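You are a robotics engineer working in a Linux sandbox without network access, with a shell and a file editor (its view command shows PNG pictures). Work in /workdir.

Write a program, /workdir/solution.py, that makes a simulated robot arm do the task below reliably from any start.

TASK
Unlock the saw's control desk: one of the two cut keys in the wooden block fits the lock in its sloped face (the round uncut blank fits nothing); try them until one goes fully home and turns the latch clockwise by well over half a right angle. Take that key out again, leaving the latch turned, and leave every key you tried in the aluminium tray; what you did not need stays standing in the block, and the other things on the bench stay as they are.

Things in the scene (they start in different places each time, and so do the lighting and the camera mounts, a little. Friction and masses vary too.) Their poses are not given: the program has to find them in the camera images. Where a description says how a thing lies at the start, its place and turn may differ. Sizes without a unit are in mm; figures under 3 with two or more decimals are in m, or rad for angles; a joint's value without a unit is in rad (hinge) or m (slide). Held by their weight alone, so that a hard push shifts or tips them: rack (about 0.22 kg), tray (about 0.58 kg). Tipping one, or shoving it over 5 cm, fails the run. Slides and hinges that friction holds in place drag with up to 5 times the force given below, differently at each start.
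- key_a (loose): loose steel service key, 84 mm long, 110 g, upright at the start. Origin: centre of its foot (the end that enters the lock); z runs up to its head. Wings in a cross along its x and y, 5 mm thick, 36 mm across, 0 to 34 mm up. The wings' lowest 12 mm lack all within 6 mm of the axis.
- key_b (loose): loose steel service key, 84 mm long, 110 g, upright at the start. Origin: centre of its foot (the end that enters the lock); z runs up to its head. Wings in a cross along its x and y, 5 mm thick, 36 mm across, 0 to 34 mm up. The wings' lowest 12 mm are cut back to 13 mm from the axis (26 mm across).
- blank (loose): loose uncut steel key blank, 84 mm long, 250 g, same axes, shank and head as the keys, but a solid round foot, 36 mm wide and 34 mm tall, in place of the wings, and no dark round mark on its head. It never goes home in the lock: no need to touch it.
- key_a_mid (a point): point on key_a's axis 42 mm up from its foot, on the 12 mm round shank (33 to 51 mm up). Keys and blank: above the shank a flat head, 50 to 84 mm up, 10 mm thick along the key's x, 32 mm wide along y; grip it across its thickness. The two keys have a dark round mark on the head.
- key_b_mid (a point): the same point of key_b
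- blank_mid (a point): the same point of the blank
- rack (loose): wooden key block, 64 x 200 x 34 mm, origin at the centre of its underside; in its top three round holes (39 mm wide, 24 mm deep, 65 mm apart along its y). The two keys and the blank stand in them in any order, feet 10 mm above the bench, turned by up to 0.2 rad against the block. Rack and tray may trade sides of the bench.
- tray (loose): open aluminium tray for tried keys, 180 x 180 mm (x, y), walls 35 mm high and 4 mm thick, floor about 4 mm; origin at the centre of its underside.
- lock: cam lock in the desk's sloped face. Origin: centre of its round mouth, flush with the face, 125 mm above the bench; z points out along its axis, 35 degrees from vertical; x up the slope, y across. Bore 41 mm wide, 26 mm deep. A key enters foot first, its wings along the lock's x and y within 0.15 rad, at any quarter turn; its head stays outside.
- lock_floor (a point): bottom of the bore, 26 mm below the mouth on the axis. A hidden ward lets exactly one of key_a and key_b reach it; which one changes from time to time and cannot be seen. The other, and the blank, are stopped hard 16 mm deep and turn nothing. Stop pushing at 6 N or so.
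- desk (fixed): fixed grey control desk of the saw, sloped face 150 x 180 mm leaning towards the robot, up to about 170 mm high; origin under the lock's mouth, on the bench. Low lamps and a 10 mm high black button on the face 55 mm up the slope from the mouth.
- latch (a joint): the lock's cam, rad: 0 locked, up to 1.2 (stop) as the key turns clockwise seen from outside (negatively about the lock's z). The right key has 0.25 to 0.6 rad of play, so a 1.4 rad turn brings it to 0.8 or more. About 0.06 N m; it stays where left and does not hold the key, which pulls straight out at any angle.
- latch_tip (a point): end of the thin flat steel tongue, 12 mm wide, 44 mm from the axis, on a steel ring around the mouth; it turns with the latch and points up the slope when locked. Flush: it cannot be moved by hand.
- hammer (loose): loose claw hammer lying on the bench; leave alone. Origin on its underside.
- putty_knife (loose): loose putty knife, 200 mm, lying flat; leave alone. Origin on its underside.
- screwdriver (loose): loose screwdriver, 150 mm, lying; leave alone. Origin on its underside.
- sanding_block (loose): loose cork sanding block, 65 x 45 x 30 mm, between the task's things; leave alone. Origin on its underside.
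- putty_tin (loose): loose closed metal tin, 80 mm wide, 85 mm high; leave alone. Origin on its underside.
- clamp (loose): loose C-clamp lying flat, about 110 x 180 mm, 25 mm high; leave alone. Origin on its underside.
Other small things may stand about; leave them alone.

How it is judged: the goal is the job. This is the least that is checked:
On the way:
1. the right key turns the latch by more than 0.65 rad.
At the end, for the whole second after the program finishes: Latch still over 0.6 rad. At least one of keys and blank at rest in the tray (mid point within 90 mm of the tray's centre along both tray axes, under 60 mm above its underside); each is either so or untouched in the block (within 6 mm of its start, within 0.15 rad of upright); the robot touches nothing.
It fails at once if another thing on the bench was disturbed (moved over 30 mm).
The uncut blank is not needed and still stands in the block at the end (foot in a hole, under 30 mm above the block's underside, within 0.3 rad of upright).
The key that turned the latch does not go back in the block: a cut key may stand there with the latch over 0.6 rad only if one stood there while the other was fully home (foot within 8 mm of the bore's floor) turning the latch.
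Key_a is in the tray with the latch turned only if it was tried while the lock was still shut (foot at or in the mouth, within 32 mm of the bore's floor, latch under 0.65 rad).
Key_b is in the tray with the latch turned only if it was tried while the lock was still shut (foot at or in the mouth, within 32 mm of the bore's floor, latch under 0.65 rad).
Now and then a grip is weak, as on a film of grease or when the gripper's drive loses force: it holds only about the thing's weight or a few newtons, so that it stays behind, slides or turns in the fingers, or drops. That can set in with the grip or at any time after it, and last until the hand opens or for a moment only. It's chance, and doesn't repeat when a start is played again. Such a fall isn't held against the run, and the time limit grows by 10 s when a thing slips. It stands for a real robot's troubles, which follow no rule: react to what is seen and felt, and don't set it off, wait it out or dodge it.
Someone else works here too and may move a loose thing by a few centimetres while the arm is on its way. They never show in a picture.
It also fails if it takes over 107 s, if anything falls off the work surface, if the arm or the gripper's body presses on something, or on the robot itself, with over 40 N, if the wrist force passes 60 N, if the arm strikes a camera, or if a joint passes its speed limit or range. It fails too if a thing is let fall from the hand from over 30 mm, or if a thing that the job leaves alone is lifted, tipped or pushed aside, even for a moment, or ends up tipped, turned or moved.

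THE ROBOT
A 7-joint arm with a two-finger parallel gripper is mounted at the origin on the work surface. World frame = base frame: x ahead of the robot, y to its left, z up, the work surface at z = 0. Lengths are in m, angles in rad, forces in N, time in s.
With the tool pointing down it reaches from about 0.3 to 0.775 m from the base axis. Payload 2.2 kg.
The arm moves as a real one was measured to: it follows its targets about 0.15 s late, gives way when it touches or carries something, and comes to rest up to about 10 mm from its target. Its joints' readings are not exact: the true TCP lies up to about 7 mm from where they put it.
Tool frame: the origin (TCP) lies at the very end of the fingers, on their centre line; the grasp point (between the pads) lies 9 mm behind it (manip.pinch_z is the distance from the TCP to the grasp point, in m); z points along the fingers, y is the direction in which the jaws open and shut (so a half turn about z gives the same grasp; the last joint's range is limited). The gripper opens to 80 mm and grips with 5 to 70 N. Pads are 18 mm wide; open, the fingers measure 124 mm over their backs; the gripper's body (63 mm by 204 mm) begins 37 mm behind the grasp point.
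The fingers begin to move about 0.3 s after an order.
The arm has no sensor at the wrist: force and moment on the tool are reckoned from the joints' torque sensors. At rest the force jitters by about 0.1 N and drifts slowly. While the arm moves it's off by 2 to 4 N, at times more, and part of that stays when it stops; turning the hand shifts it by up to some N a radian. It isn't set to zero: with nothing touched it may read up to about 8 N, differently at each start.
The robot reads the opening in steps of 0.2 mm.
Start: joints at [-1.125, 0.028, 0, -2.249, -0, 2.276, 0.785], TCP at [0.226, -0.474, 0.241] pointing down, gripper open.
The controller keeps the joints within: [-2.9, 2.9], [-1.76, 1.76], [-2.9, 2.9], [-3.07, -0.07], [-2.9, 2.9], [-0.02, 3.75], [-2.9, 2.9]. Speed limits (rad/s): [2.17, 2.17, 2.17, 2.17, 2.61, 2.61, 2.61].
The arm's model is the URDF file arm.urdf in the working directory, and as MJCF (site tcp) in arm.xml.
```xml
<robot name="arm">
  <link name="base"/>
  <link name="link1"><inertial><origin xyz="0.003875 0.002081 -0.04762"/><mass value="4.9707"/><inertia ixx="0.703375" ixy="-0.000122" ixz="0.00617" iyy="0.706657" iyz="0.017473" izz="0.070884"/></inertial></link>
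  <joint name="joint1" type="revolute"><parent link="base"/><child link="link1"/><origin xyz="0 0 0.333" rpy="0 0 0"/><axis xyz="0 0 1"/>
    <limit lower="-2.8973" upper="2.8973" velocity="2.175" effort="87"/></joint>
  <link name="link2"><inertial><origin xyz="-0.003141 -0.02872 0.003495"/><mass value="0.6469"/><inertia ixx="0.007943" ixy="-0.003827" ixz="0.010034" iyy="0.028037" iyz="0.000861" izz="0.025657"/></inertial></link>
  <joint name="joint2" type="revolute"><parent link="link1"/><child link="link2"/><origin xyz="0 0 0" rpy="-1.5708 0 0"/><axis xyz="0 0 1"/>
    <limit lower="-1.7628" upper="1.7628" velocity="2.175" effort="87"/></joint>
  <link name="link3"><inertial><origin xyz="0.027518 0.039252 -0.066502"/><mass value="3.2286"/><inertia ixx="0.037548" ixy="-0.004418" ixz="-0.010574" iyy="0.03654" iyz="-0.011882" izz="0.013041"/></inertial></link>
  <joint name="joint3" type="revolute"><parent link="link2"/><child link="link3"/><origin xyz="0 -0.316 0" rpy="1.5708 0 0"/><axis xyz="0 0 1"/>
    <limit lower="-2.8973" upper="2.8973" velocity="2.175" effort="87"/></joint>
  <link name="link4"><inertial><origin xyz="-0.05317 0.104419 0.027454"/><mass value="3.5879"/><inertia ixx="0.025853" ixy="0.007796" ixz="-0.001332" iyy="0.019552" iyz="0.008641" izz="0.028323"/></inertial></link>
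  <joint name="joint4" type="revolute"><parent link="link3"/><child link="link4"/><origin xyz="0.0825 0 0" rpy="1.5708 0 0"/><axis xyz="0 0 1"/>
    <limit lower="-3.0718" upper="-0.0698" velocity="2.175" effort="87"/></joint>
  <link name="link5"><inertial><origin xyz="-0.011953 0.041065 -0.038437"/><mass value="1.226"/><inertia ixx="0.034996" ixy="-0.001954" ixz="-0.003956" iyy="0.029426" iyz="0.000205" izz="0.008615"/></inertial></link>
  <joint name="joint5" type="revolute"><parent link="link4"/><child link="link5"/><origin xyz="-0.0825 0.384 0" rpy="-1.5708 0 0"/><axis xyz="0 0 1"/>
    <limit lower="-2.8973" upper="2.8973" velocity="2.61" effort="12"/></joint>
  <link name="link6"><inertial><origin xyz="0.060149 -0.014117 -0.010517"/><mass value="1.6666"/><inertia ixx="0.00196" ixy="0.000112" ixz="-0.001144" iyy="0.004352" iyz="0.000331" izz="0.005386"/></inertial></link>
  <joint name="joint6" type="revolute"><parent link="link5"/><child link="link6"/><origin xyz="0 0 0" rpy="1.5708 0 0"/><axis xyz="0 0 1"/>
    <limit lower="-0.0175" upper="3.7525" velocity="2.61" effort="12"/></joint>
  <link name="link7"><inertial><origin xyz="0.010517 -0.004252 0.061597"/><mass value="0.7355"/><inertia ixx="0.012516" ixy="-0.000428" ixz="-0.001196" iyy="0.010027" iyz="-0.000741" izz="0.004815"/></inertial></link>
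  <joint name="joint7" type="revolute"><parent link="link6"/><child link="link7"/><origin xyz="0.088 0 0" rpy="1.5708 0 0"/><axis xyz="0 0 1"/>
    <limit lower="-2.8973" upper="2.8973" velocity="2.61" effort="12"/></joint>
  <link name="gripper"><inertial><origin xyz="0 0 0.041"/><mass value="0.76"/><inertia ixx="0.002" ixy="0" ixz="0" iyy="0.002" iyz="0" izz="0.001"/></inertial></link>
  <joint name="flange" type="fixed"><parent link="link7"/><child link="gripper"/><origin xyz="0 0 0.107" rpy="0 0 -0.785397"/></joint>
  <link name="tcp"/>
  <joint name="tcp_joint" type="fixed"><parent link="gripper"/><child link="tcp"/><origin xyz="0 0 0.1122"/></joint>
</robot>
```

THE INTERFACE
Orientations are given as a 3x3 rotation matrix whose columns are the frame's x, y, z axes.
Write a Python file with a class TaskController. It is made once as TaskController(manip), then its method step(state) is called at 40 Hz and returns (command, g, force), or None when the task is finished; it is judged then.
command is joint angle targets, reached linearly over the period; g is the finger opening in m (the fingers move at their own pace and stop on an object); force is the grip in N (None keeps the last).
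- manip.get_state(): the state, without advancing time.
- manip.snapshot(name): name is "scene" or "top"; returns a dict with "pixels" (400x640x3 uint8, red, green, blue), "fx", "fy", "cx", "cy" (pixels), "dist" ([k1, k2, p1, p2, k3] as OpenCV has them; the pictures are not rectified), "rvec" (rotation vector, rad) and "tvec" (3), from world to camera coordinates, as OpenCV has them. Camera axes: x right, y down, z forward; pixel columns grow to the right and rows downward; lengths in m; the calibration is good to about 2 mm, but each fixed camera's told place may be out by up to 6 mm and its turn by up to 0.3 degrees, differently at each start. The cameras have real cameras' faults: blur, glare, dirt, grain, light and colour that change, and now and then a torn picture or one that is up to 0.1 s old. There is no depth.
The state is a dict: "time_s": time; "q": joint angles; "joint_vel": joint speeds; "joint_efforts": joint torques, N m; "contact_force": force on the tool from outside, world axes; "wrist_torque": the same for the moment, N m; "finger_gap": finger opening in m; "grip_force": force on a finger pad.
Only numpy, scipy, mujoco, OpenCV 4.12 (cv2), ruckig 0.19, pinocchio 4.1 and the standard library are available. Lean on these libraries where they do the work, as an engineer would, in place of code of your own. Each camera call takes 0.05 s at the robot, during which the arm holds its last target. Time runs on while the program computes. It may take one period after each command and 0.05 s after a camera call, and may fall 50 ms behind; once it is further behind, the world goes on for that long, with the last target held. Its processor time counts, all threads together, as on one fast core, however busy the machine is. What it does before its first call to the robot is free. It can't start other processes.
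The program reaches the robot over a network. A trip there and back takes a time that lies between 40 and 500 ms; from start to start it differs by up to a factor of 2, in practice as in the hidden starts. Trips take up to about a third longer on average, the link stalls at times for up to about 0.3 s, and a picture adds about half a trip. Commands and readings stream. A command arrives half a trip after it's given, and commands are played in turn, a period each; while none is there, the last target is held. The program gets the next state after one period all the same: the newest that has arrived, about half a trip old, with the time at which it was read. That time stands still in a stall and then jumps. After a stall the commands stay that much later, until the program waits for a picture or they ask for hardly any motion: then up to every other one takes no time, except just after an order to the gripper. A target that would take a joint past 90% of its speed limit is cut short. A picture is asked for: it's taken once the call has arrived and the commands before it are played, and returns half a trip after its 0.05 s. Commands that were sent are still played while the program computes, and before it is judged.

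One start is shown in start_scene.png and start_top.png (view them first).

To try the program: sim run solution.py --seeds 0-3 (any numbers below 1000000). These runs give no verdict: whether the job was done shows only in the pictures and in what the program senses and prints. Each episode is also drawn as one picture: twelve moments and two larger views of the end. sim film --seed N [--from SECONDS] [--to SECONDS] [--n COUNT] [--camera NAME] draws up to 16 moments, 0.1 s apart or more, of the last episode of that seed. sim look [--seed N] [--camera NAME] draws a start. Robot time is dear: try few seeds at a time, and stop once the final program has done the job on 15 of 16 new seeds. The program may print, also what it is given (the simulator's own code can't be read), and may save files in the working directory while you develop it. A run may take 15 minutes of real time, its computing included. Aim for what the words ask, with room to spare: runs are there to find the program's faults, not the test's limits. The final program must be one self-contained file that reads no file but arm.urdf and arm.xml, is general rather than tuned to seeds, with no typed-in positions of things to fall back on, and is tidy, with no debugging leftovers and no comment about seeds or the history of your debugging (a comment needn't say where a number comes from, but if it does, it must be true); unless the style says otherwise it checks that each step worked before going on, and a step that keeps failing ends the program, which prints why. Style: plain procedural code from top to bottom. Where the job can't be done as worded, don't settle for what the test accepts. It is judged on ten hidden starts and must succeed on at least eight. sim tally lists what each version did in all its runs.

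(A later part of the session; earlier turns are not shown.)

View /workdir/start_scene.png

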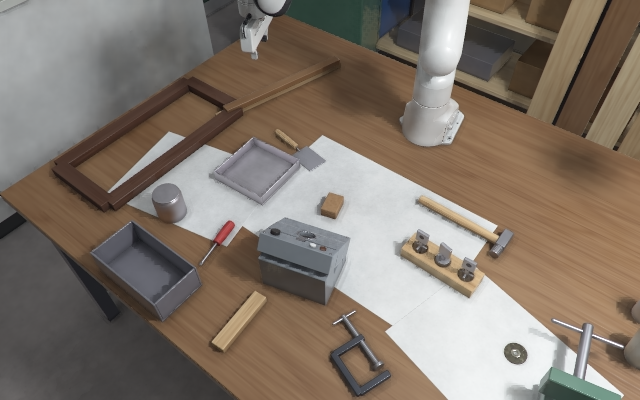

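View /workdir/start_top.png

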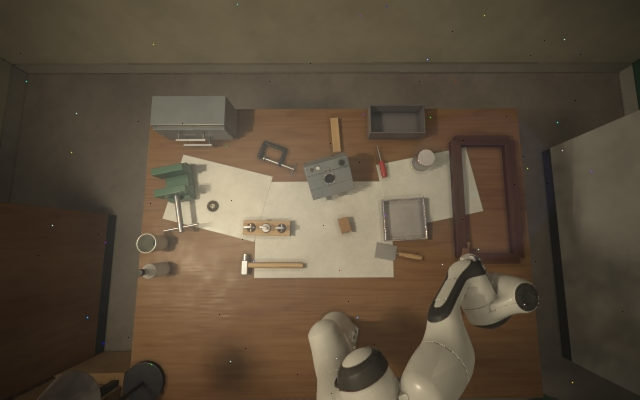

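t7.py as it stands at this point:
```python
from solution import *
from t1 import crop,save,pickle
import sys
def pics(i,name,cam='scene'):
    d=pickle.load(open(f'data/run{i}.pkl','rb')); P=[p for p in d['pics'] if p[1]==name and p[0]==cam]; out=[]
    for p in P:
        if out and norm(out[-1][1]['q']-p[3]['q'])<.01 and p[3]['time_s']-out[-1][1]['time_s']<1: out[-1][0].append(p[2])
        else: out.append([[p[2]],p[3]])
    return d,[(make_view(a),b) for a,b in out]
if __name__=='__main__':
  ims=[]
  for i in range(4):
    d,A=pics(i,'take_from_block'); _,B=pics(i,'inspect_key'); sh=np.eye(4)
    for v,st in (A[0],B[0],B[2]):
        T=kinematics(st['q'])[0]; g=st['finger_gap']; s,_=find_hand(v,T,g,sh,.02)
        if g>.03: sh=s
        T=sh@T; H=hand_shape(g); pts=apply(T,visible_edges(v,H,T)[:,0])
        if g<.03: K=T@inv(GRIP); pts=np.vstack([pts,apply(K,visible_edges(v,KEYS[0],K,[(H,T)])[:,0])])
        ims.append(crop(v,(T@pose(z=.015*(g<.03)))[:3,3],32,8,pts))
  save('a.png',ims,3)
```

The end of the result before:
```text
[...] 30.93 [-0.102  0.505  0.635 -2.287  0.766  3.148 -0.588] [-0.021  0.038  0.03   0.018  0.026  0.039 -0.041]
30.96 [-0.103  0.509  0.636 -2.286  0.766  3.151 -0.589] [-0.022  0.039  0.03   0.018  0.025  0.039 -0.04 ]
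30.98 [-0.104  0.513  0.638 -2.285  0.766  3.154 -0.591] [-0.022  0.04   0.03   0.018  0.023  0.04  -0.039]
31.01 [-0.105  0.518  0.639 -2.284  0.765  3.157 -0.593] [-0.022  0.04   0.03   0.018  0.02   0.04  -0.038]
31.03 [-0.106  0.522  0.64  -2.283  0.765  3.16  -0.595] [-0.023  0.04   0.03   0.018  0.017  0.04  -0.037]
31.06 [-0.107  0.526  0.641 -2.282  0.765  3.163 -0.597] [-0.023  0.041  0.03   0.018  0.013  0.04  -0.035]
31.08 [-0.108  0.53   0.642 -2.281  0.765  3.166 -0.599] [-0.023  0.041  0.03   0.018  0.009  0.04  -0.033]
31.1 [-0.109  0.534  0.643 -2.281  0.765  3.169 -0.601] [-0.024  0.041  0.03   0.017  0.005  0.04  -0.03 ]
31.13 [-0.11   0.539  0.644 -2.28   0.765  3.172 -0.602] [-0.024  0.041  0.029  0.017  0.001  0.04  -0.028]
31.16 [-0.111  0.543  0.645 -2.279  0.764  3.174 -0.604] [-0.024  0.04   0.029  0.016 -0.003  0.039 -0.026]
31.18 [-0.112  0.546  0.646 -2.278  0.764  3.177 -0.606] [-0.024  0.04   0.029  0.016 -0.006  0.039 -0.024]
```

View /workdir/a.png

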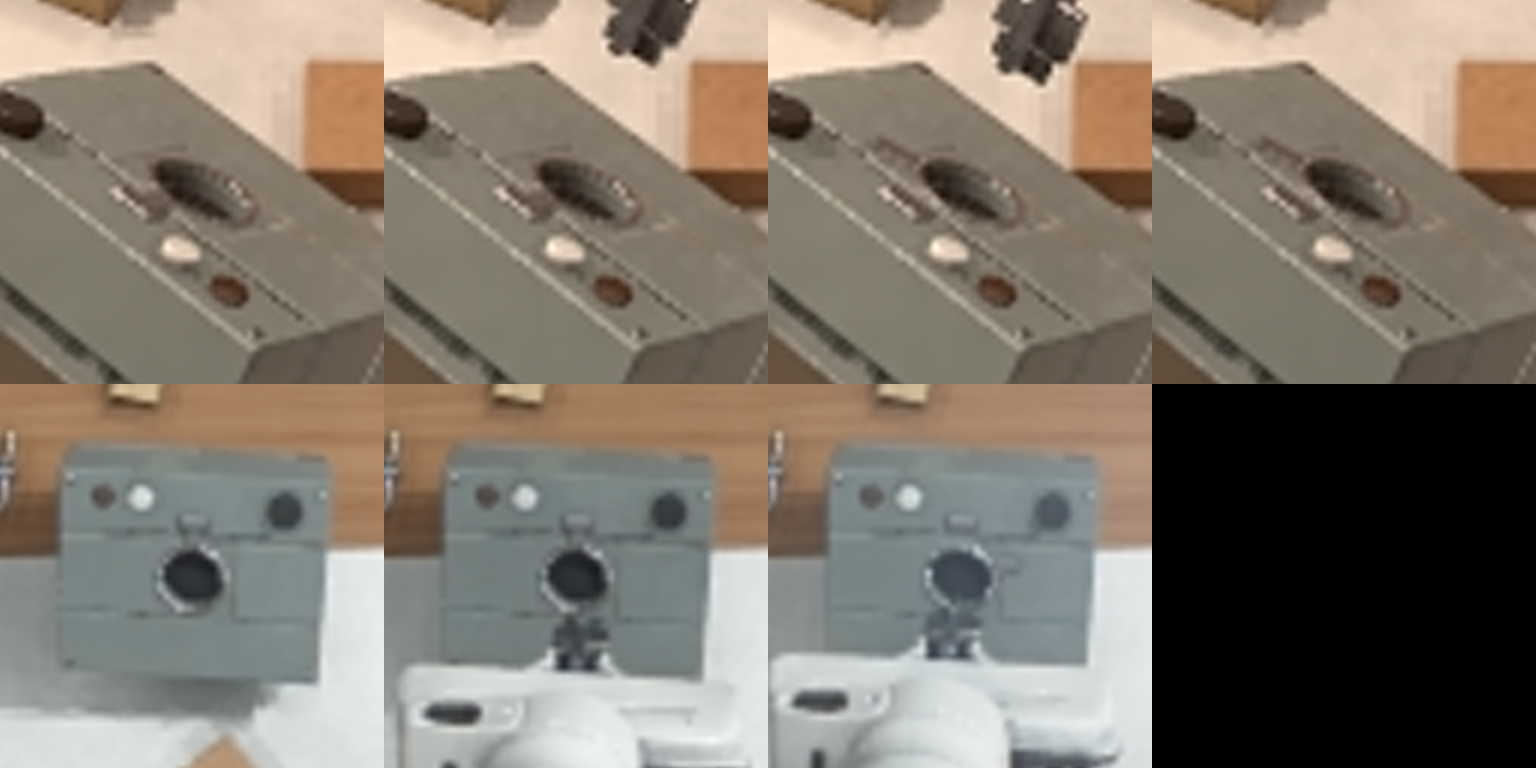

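```bash
cd /workdir && sim film --seed 103 --from 27 --to 38 --n 12 | tail -2; python - <<'E'
from t7 import *
d,A=pics(103,'look_at_hand'); sh=d['bot']['shift']; ims=[]
P=d['pics']
for ks in ((13,14),(15,16),(17,18),(len(P)-2,len(P)-1)):
    v=make_view([P[k][2] for k in ks]); st=P[ks[-1]][3]; T=sh@kinematics(st['q'])[0]; g=st['finger_gap']
    ims.append(crop(v,(T@pose(z=.025 if g<.02 else .09))[:3,3],40,5))
    if g<.02:
        s,_=fit_shift(v,hand_shape(g),lambda x,y:pose(x,y)@T,.012,[(KEYS[0],T@inv(GRIP))]); T=pose(*s)@T
        h,sc=find_held_key(v,T,g); print(s,twist_between(inv(GRIP),h).round(3),sc,[fit_shift(v,k,lambda a,b:T@pose(a,0,b)@inv(GRIP),.012,[(hand_shape(g),T)]) for k in KEYS])
        K=T@h; ims.append(crop(v,(T@pose(z=.025))[:3,3],40,5,apply(K,visible_edges(v,KEYS[0],K,[(hand_shape(g),T)])[:,0])))
save('a.png',ims,3)
E
```

View /workdir/a.png

```text
picture: /workdir/pics/part_0_103.png
[ 0.001 -0.   ] [-0.035  0.    -0.026 -0.    -0.53  -0.   ] 0.2921908 [(array([0.001, 0.003]), np.float32(0.12730692)), (array([ 0.004, -0.005]), np.float32(0.15310784))]
[ 0.001 -0.   ] [-0.034  0.    -0.026  0.    -0.52  -0.   ] 0.21002087 [(array([0.001, 0.003]), np.float32(0.12907715)), (array([ 0.004, -0.004]), np.float32(0.15294547))]
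```

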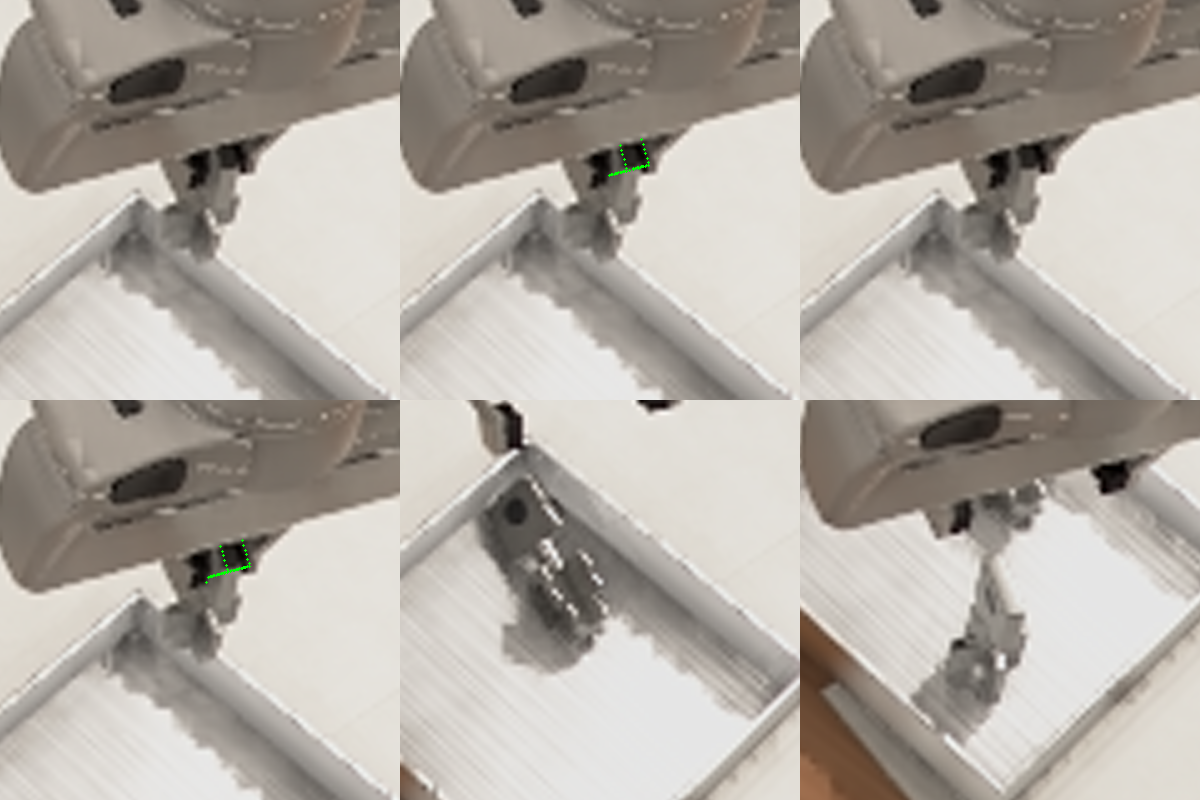

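```bash
cd /workdir && cat > t18.py <<'E'
from t7 import *
import glob,re
for i in list(range(2,16))+[100,101,102,103]:
    d,A=pics(i,'look_at_hand'); sh=d['bot']['shift']
    for v,st in A:
        g=st['finger_gap']
        if not .008<g<.012: continue
        T=sh@kinematics(st['q'])[0]
        s,hs=fit_shift(v,hand_shape(g),lambda x,y:pose(x,y)@T,.012,[(KEYS[0],T@inv(GRIP))]); T=pose(*s)@T
        def in_hand(side, out, swing=0.0): return pose(side, 0, out - PINCH, ry=swing) @ pose(z=PINCH) @ inv(GRIP)
        hand=[(hand_shape(g),T)]
        straight = [fit_shift(v, key, lambda *p: T @ in_hand(*p), 0.012, hand) for key in KEYS]
        kind = np.argmax([score for _, score in straight]); slide, score = straight[kind]
        sw, ss = fit(v, KEYS[kind], lambda *p: T @ in_hand(*p), (0.012, 0.024, 0.8),(0.003, 0.003, 0.08), hand)
        n=[len(visible_edges(v,KEYS[kind],T@in_hand(*p),hand)) for p in ((0,0),sw)]
        print(i,round(st['time_s'],1),'lock' if T[2,2]>-.9 else 'tray','hand %.2f'%hs,(slide*1e3).round(1),'%.2f'%score,'| swung',(sw*[1e3,1e3,1]).round(2),'%.2f'%ss,n, '  <<<' if ss>1.2*score and (abs(sw[2])>.14 or abs(sw[1])>.01) else '')
E
python t18.py; python - <<'E'
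from t7 import *
for i in list(range(2,16))+[100,101,102,103]:
    d=pickle.load(open(f'data/run{i}.pkl','rb')); L=d['bot']['lock']
    Q=np.array([l[1] for l in d['log']]); TT=[kinematics(q) for q in Q]; ok=[n for n,(T,J) in enumerate(TT) if norm(T[:3,3]-L[:3,3])<.13 and T[:3,2]@L[:3,2]<-.98]
    s=[np.linalg.svd(TT[n][1])[1][-1] for n in ok]; n=ok[np.argmin(s)]
    print(i,L[:2,3].round(3),round(yaw_of(L),2),'smin %.3f'%min(s),Q[n].round(2))
E
```

```text
7 15.6 lock hand 0.33 [ 1.1 -3.4] 0.21 | swung [ 1.5  -3.38  0.  ] 0.23 [311, 296] 
7 26.7 lock hand 0.33 [ 0.8 -3. ] 0.23 | swung [ 0.   -3.    0.02] 0.24 [310, 300] 
7 30.6 tray hand 0.35 [ 0.1 -1.7] 0.14 | swung [-2.62 -1.5   0.07] 0.17 [270, 263] 
7 51.3 lock hand 0.33 [-0. -3.] 0.21 | swung [-0.75 -3.    0.02] 0.23 [293, 283] 
7 63.9 lock hand 0.33 [ 0.5 -3.2] 0.22 | swung [ 0.38 -3.    0.01] 0.23 [292, 283] 
7 68.2 tray hand 0.27 [-3. -3.] 0.14 | swung [-3.38 -1.5   0.03] 0.15 [231, 222] 
8 13.7 lock hand 0.34 [-0.6 -4.1] 0.26 | swung [-1.13 -4.12  0.03] 0.26 [319, 319] 
8 25.0 lock hand 0.36 [-4.9  0.1] 0.24 | swung [-5.25  0.38  0.  ] 0.24 [319, 317] 
8 28.8 tray hand 0.23 [-1.9  1.7] 0.23 | swung [-1.88  1.5   0.01] 0.23 [276, 276] 
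8 44.2 lock hand 0.35 [ 0.4 -5.9] 0.26 | swung [ 0.75 -6.   -0.01] 0.25 [319, 315] 
8 57.0 lock hand 0.34 [ 0.4 -6.1] 0.24 | swung [-0.75 -6.    0.03] 0.24 [319, 315] 
8 60.6 tray hand 0.28 [ 1.2 -4.4] 0.18 | swung [ 0.   -4.12  0.04] 0.20 [276, 263] 
9 14.6 lock hand 0.30 [-3.6 -3.9] 0.28 | swung [-0.75 -3.   -0.08] 0.28 [316, 311] 
9 33.5 lock hand 0.29 [-5.1 -2. ] 0.27 | swung [-2.25 -0.75 -0.08] 0.29 [316, 314] 
9 37.3 tray hand 0.33 [-3.6 -0.6] 0.12 | swung [ 1.88  2.25 -0.1 ] 0.12 [249, 248] 
11 13.8 lock hand 0.33 [1.6 1.8] 0.24 | swung [ 3.38  1.88 -0.03] 0.25 [295, 298] 
11 26.2 lock hand 0.31 [2.6 2.7] 0.23 | swung [ 3.75  3.   -0.02] 0.24 [298, 297] 
12 13.4 lock hand 0.30 [ 2.5 -2.7] 0.21 | swung [ 2.62 -2.62  0.  ] 0.23 [311, 303] 
12 25.4 lock hand 0.30 [ 2.5 -2.9] 0.20 | swung [ 3.   -3.   -0.01] 0.20 [312, 301] 
12 28.3 tray hand 0.26 [-0.9 -2.4] 0.22 | swung [-1.5  -1.88  0.02] 0.22 [240, 229] 
12 45.7 lock hand 0.31 [ 4.4 -2. ] 0.20 | swung [ 3.75 -1.88  0.03] 0.21 [291, 279] 
12 59.7 lock hand 0.31 [ 4.8 -1.9] 0.18 | swung [-3.38 -1.5   0.15] 0.19 [291, 292] 
12 63.9 tray hand 0.23 [ 3.2 -0.8] 0.16 | swung [-7.88 26.25 -0.74] 0.17 [230, 231] 
13 15.3 lock hand 0.30 [ 2.4 -2.5] 0.23 | swung [ 5.25 -2.62 -0.06] 0.25 [305, 290] 
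13 25.9 lock hand 0.30 [ 3.1 -2.2] 0.25 | swung [ 4.5  -1.88 -0.02] 0.26 [305, 292] 
13 29.7 tray hand 0.31 [ 0.5 -0.9] 0.12 | swung [ 1.88 -0.38 -0.03] 0.12 [276, 279] 
13 49.2 lock hand 0.33 [ 2.7 -3.1] 0.21 | swung [ 4.88 -3.   -0.04] 0.24 [287, 270] 
13 61.5 lock hand 0.33 [ 3.5 -2.6] 0.21 | swung [ 6.   -2.25 -0.05] 0.25 [287, 271] 
13 66.1 tray hand 0.32 [0.  1.4] 0.16 | swung [ 1.13  1.5  -0.02] 0.16 [242, 250] 
15 14.9 lock hand 0.31 [ 1.4 -1.4] 0.23 | swung [ 1.13 -1.5   0.01] 0.24 [312, 311] 
15 27.4 lock hand 0.30 [ 1.9 -1.9] 0.22 | swung [ 1.88 -1.88  0.  ] 0.22 [311, 307] 
15 31.5 tray hand 0.33 [-1.2 -2.9] 0.16 | swung [-1.13 -3.    0.  ] 0.16 [247, 234] 
100 14.2 lock hand 0.32 [ 4.1 -0.1] 0.19 | swung [3.75 0.   0.01] 0.20 [278, 273] 
100 24.1 lock hand 0.30 [ 2.9 -1.6] 0.18 | swung [-1.13 -1.88  0.08] 0.19 [278, 271] 
100 27.7 tray hand 0.27 [ 2.8 -0.4] 0.20 | swung [-0.75  0.38  0.06] 0.23 [214, 225] 
100 46.1 lock hand 0.32 [-0.7 -2.5] 0.21 | swung [-3.38 -2.25  0.05] 0.23 [301, 304] 
100 58.0 lock hand 0.32 [ 0.3 -2.8] 0.20 | swung [ 3.   -1.88 -0.05] 0.23 [300, 292] 
100 61.8 tray hand 0.30 [-0.7 -3.3] 0.23 | swung [ 1.13 -3.38 -0.04] 0.25 [237, 228] 
101 14.5 lock hand 0.34 [-0.7 -2.8] 0.23 | swung [-0.38 -3.    0.  ] 0.23 [314, 314] 
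101 24.5 lock hand 0.32 [-1.3 -3. ] 0.23 | swung [-1.88 -3.38  0.02] 0.23 [315, 314] 
101 28.1 tray hand 0.31 [-0.2  2.5] 0.22 | swung [-1.13  2.62  0.02] 0.22 [270, 278] 
101 46.9 lock hand 0.34 [-1.3 -2.3] 0.20 | swung [-3.38 -3.    0.07] 0.21 [292, 292] 
101 58.2 lock hand 0.32 [-0.9 -2.1] 0.21 | swung [-3.38 -3.    0.08] 0.21 [292, 295] 
101 61.7 tray hand 0.26 [-1.3  1.8] 0.15 | swung [-2.25  2.25  0.03] 0.16 [236, 245] 
102 15.3 lock hand 0.31 [ 1.6 -1.1] 0.20 | swung [-4.12 -0.38  0.1 ] 0.20 [292, 294] 
102 26.8 lock hand 0.30 [ 2.3 -1. ] 0.19 | swung [-1.88 -0.38  0.08] 0.20 [292, 292] 
102 30.9 tray hand 0.31 [-2.6  0.8] 0.19 | swung [-2.25  1.88 -0.02] 0.19 [214, 210] 
103 14.7 lock hand 0.32 [ 2.7 -2.9] 0.21 | swung [-4.5  -2.62  0.12] 0.22 [292, 287] 
103 25.0 lock hand 0.32 [ 3.1 -3.2] 0.20 | swung [-4.5  -2.25  0.13] 0.21 [292, 292] 
103 28.5 tray hand 0.34 [ 4.  -4.4] 0.15 | swung [  0.38 -16.5   -0.52] 0.21 [207, 52]   <<<
103 29.7 tray hand 0.34 [ 4.  -4.5] 0.15 | swung [  0.38 -16.5   -0.52] 0.21 [207, 52]   <<<
103 48.5 lock hand 0.31 [ 1.3 -2.5] 0.21 | swung [ 4.88 -2.25 -0.07] 0.22 [311, 314] 
103 60.4 lock hand 0.30 [-0.7 -1.8] 0.19 | swung [ 4.88 -1.5  -0.1 ] 0.20 [312, 312] 
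103 63.9 tray hand 0.31 [ 1.2 -2.1] 0.27 | swung [ 3.   -2.25 -0.04] 0.28 [228, 231] 
2 [0.617 0.008] -0.13 smin 0.075 [-1.29  0.3   1.29 -2.34 -1.18  2.66 -1.11]
3 [ 0.65  -0.056] 0.07 smin 0.105 [ 1.23  0.46 -1.29 -2.31  1.53  2.73 -0.55]
4 [ 0.654 -0.052] -0.2 smin 0.118 [-1.3   0.5   1.28 -2.26 -1.33  2.51 -1.18]
5 [0.673 0.032] -0.09 smin 0.132 [-1.13  0.54  1.25 -2.2  -1.33  2.46 -1.16]
6 [ 0.649 -0.043] -0.1 smin 0.107 [-1.46  0.48  1.32 -2.32 -1.33  2.61 -1.33]
7 [ 0.621 -0.021] -0.1 smin 0.085 [-1.32  0.35  1.28 -2.33 -1.19  2.65 -1.19]
8 [0.604 0.001] 0.16 smin 0.034 [ 1.23  0.06 -1.11 -2.49  1.31  3.08 -0.52]
9 [0.657 0.049] 0.28 smin 0.104 [ 1.09  0.33 -1.14 -2.24  1.15  2.53 -0.54]
Traceback (most recent call last):
  File "<stdin>", line 5, in <module>
ValueError: attempt to get argmin of an empty sequence
```

```bash
cd /workdir && cat > t19.py <<'E'
from t7 import *
np.set_printoptions(linewidth=200,suppress=True,precision=2)
for i in list(range(10,16))+[100,101,102,103]:
    d=pickle.load(open(f'data/run{i}.pkl','rb')); L=d['bot']['lock']; print(i,L[:2,3].round(3).tolist(),round(yaw_of(L),2))
E_=[0,.3,.6,.9,1.2,1.5]
for x in (.57,.6,.63,.68):
  for y,a in ((0,0),(0,.15),(0,.3),(.06,0),(.06,-.15),(.06,-.3)):
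    L=pose(x,y,rz=a)@DESK_TO_LOCK; sq=L@pose(rz=np.pi/2); sg=1 if a<np.arctan2(y,x) else -1; o=[]
    for e in [sg*e for e in E_]+[-sg*e for e in E_[1:]]:
        try: q=joints_for(sq@GRIP,e,-.8,.4)
        except Failure: o.append('  --  '); continue
        T=kinematics(q)[0]; s=[]
        for end in (.06,-.026):
            p=q
            for z in np.linspace(0,end,7): p=solve_ik(T@pose(z=-z),p); s.append(np.linalg.svd(kinematics(p)[1])[1][-1] if (p>LOWER).all() and (p<UPPER).all() else 0)
        o.append('%.3f '%min(s))
    print(x,y,a,*o)
E
python t19.py
```

```text
10 [0.633, -0.018] -0.12
11 [0.654, -0.06] -0.21
12 [0.573, 0.015] -0.09
13 [0.671, 0.013] -0.12
14 [0.672, -0.042] 0.0
15 [0.588, 0.017] -0.09
100 [0.682, -0.014] -0.18
101 [0.645, 0.041] 0.2
102 [0.586, 0.025] -0.07
103 [0.651, -0.073] 0.11
0.57 0 0 0.020  0.007  0.004  0.002  0.020  0.173  0.007  0.004  0.002  0.020  0.173 
0.57 0 0.15 0.040  0.032  0.023  0.018  0.016  0.159  0.014  0.006  0.014  0.045  0.187 
0.57 0 0.3 0.068  0.058  0.045  0.033  0.018  0.150  0.060    --   0.026  0.066  0.200 
0.57 0.06 0 0.032  0.024  0.017  0.014  0.012  0.167  0.000  0.007  0.011  0.040  0.186 
0.57 0.06 -0.15 0.060  0.051  0.039  0.028  0.015  0.157  0.053  0.026  0.027  0.064  0.198 
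Traceback (most recent call last):
  File "/workdir/t19.py", line 10, in <module>
    try: q=joints_for(sq@GRIP,e,-.8,.4)
           ~~~~~~~~~~^^^^^^^^^^^^^^^^^^
  File "/workdir/solution.py", line 424, in joints_for
    q[6] = wrists[np.abs(wrists - wrist_near).argmin()]
                  ~~~~~~~~~~~~~~~~~~~~~~~~~~~~~~~~~~^^
ValueError: attempt to get argmin of an empty sequence
```

```bash
cd /workdir && cat > t19.py <<'E'
from t7 import *
np.set_printoptions(linewidth=200,suppress=True,precision=2)
for x in (.57,.6,.63,.68):
  for y,a in ((0,0),(0,.25),(.06,-.15)):
    L=pose(x,y,rz=a)@DESK_TO_LOCK; sq=L@pose(rz=np.pi/2); sg=1 if a<np.arctan2(y,x) else -1; print(x,y,a)
    for e in [sg*e for e in (1.2,1.35,1.5,1.65,-1.35,-1.5)]:
        try: q=joints_for(sq@GRIP,e,-.8,.4)
        except Exception: print('   ',e,'--'); continue
        T=kinematics(q)[0]; s=[]
        for end in (.06,-.026):
            p=q
            for z in np.linspace(0,end,7): p=solve_ik(T@pose(z=-z),p); s.append(np.linalg.svd(kinematics(p)[1])[1][-1] if (p>LOWER).all() and (p<UPPER).all() else 0)
        kinematics(q); print('   ',e,'%.3f '%min(s),q,'elbow',DATA.xpos[4])
E
python t19.py
```

```text
0.57 0 0
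    -1.2 0.020  [ 1.36  0.45 -1.2  -2.41  1.82  2.9  -0.64] elbow [0.11 0.14 0.6 ]
    -1.35 0.089  [ 1.49  0.66 -1.35 -2.44  1.84  2.72 -0.54] elbow [0.1  0.2  0.57]
    -1.5 0.173  [ 1.6   1.17 -1.5  -2.48  1.96  2.28 -0.35] elbow [0.07 0.3  0.45]
    -1.65 --
    1.35 0.089  [-1.49  0.66  1.35 -2.44 -1.84  2.72 -1.03] elbow [ 0.1  -0.2   0.57]
    1.5 0.173  [-1.6   1.17  1.5  -2.48 -1.96  2.28 -1.22] elbow [ 0.07 -0.3   0.45]
0.57 0 0.25
    -1.2 0.015  [ 1.27  0.35 -1.2  -2.43  1.74  2.78 -0.9 ] elbow [0.11 0.11 0.62]
    -1.35 0.076  [ 1.4   0.52 -1.35 -2.44  1.79  2.63 -0.85] elbow [0.11 0.16 0.6 ]
    -1.5 0.153  [ 1.5   0.93 -1.5  -2.47  1.91  2.27 -0.73] elbow [0.1  0.25 0.52]
    -1.65 --
    1.35 0.109  [-1.57  0.84  1.35 -2.43 -1.75  2.74 -1.48] elbow [ 0.08 -0.25  0.53]
    1.5 0.196  [-1.67  1.43  1.5  -2.47 -1.92  2.23 -1.66] elbow [ 0.05 -0.32  0.37]
0.57 0.06 -0.15
    1.2 0.015  [-1.16  0.36  1.2  -2.42 -1.74  2.77 -0.68] elbow [ 0.13 -0.1   0.62]
    1.35 0.081  [-1.29  0.54  1.35 -2.43 -1.79  2.61 -0.72] elbow [ 0.13 -0.15  0.6 ]
    1.5 0.157  [-1.39  0.96  1.5  -2.46 -1.91  2.24 -0.85] elbow [ 0.13 -0.24  0.51]
    1.65 --
    -1.35 0.112  [ 1.67  0.86 -1.35 -2.42  1.75  2.73 -0.07] elbow [0.06 0.26 0.53]
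    -1.5 0.198  [ 1.77  1.44 -1.5  -2.46  1.92  2.22  0.1 ] elbow [0.02 0.32 0.37]
0.6 0 0
    -1.2 0.064  [ 1.32  0.58 -1.2  -2.34  1.77  2.8  -0.53] elbow [0.12 0.17 0.58]
    -1.35 0.125  [ 1.44  0.82 -1.35 -2.36  1.83  2.59 -0.45] elbow [0.11 0.23 0.54]
    -1.5 0.200  [ 1.53  1.3  -1.5  -2.4   1.98  2.18 -0.29] elbow [0.09 0.3  0.41]
    -1.65 --
    1.35 0.125  [-1.44  0.82  1.35 -2.36 -1.83  2.59 -1.12] elbow [ 0.11 -0.23  0.54]
    1.5 0.200  [-1.53  1.3   1.5  -2.4  -1.98  2.18 -1.28] elbow [ 0.09 -0.3   0.41]
0.6 0 0.25
    -1.2 0.047  [ 1.24  0.5  -1.2  -2.34  1.73  2.67 -0.82] elbow [0.13 0.14 0.6 ]
    -1.35 0.115  [ 1.35  0.7  -1.35 -2.36  1.81  2.48 -0.77] elbow [0.13 0.2  0.56]
    -1.5 0.187  [ 1.44  1.13 -1.5  -2.39  1.96  2.12 -0.64] elbow [0.12 0.27 0.46]
    -1.65 --
    1.35 0.138  [-1.51  0.97  1.35 -2.35 -1.74  2.64 -1.55] elbow [ 0.1  -0.26  0.5 ]
    1.5 0.213  [-1.59  1.47  1.5  -2.38 -1.92  2.2  -1.68] elbow [ 0.08 -0.32  0.36]
0.6 0.06 -0.15
    1.2 0.052  [-1.13  0.51  1.2  -2.34 -1.73  2.66 -0.76] elbow [ 0.15 -0.13  0.59]
    1.35 0.118  [-1.25  0.72  1.35 -2.35 -1.81  2.47 -0.81] elbow [ 0.15 -0.19  0.56]
    1.5 0.190  [-1.33  1.14  1.5  -2.38 -1.96  2.11 -0.93] elbow [ 0.15 -0.26  0.46]
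    1.65 --
    -1.35 0.140  [ 1.6   0.98 -1.35 -2.34  1.74  2.63 -0.02] elbow [0.07 0.27 0.5 ]
    -1.5 0.215  [ 1.69  1.47 -1.5  -2.37  1.92  2.2   0.11] elbow [0.05 0.32 0.36]
0.63 0 0
    -1.2 0.102  [ 1.28  0.7  -1.2  -2.26  1.74  2.71 -0.44] elbow [0.14 0.19 0.56]
    -1.35 0.156  [ 1.38  0.94 -1.35 -2.27  1.83  2.49 -0.38] elbow [0.13 0.25 0.5 ]
    -1.5 0.217  [ 1.46  1.37 -1.5  -2.31  1.99  2.13 -0.24] elbow [0.12 0.3  0.39]
    -1.65 --
    1.35 0.156  [-1.38  0.94  1.35 -2.27 -1.83  2.49 -1.19] elbow [ 0.13 -0.25  0.5 ]
    1.5 0.217  [-1.46  1.37  1.5  -2.31 -1.99  2.13 -1.33] elbow [ 0.12 -0.3   0.39]
0.63 0 0.25
    -1.2 0.094  [ 1.2   0.63 -1.2  -2.26  1.73  2.57 -0.75] elbow [0.15 0.17 0.57]
    -1.35 0.148  [ 1.3   0.85 -1.35 -2.27  1.83  2.37 -0.69] elbow [0.14 0.22 0.53]
    -1.5 0.208  [ 1.37  1.25 -1.5  -2.3   1.99  2.03 -0.58] elbow [0.14 0.28 0.43]
    -1.65 --
    1.35 0.164  [-1.44  1.06  1.35 -2.26 -1.74  2.56 -1.6 ] elbow [ 0.12 -0.27  0.47]
    1.5 0.225  [-1.52  1.49  1.5  -2.28 -1.91  2.19 -1.71] elbow [ 0.1  -0.31  0.35]
0.63 0.06 -0.15
    1.2 0.098  [-1.1   0.64  1.2  -2.25 -1.73  2.57 -0.84] elbow [ 0.17 -0.15  0.57]
    1.35 0.151  [-1.2   0.87  1.35 -2.26 -1.83  2.36 -0.89] elbow [ 0.17 -0.21  0.52]
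    1.5 0.209  [-1.27  1.26  1.5  -2.29 -1.99  2.03 -1.  ] elbow [ 0.17 -0.27  0.42]
    1.65 --
    -1.35 0.166  [ 1.53  1.07 -1.35 -2.25  1.74  2.56  0.03] elbow [0.09 0.28 0.47]
    -1.5 0.224  [ 1.6   1.49 -1.5  -2.28  1.91  2.19  0.13] elbow [0.07 0.32 0.35]
0.68 0 0
    -1.2 0.152  [ 1.19  0.87 -1.2  -2.1   1.71  2.59 -0.33] elbow [0.17 0.21 0.51]
    -1.35 0.194  [ 1.28  1.1  -1.35 -2.12  1.83  2.38 -0.28] elbow [0.16 0.25 0.46]
    -1.5 0.215  [ 1.34  1.44 -1.5  -2.14  1.99  2.1  -0.18] elbow [0.15 0.29 0.37]
    -1.65 --
    1.35 0.194  [-1.28  1.1   1.35 -2.12 -1.83  2.38 -1.3 ] elbow [ 0.16 -0.25  0.46]
    1.5 0.215  [-1.34  1.44  1.5  -2.14 -1.99  2.1  -1.4 ] elbow [ 0.15 -0.29  0.37]
0.68 0 0.25
    -1.2 0.149  [ 1.12  0.81 -1.2  -2.1   1.74  2.44 -0.64] elbow [0.18 0.19 0.53]
    -1.35 0.186  [ 1.21  1.03 -1.35 -2.11  1.86  2.25 -0.59] elbow [0.18 0.23 0.48]
    -1.5 0.214  [ 1.26  1.36 -1.5  -2.14  2.02  1.97 -0.49] elbow [0.17 0.27 0.39]
    -1.65 --
    1.35 0.193  [-1.33  1.18  1.35 -2.1  -1.72  2.47 -1.69] elbow [ 0.15 -0.27  0.44]
    1.5 0.212  [-1.39  1.51  1.5  -2.12 -1.89  2.19 -1.76] elbow [ 0.14 -0.3   0.35]
0.68 0.06 -0.15
    1.2 0.151  [-1.03  0.82  1.2  -2.09 -1.74  2.45 -0.95] elbow [ 0.2  -0.18  0.53]
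    1.35 0.188  [-1.12  1.05  1.35 -2.1  -1.86  2.25 -1.  ] elbow [ 0.2  -0.22  0.48]
    1.5 0.213  [-1.17  1.37  1.5  -2.13 -2.02  1.98 -1.1 ] elbow [ 0.2  -0.25  0.39]
    1.65 --
    -1.35 0.193  [ 1.41  1.18 -1.35 -2.09  1.73  2.47  0.1 ] elbow [0.13 0.28 0.44]
    -1.5 0.211  [ 1.47  1.51 -1.5  -2.11  1.89  2.19  0.17] elbow [0.12 0.31 0.35]
```

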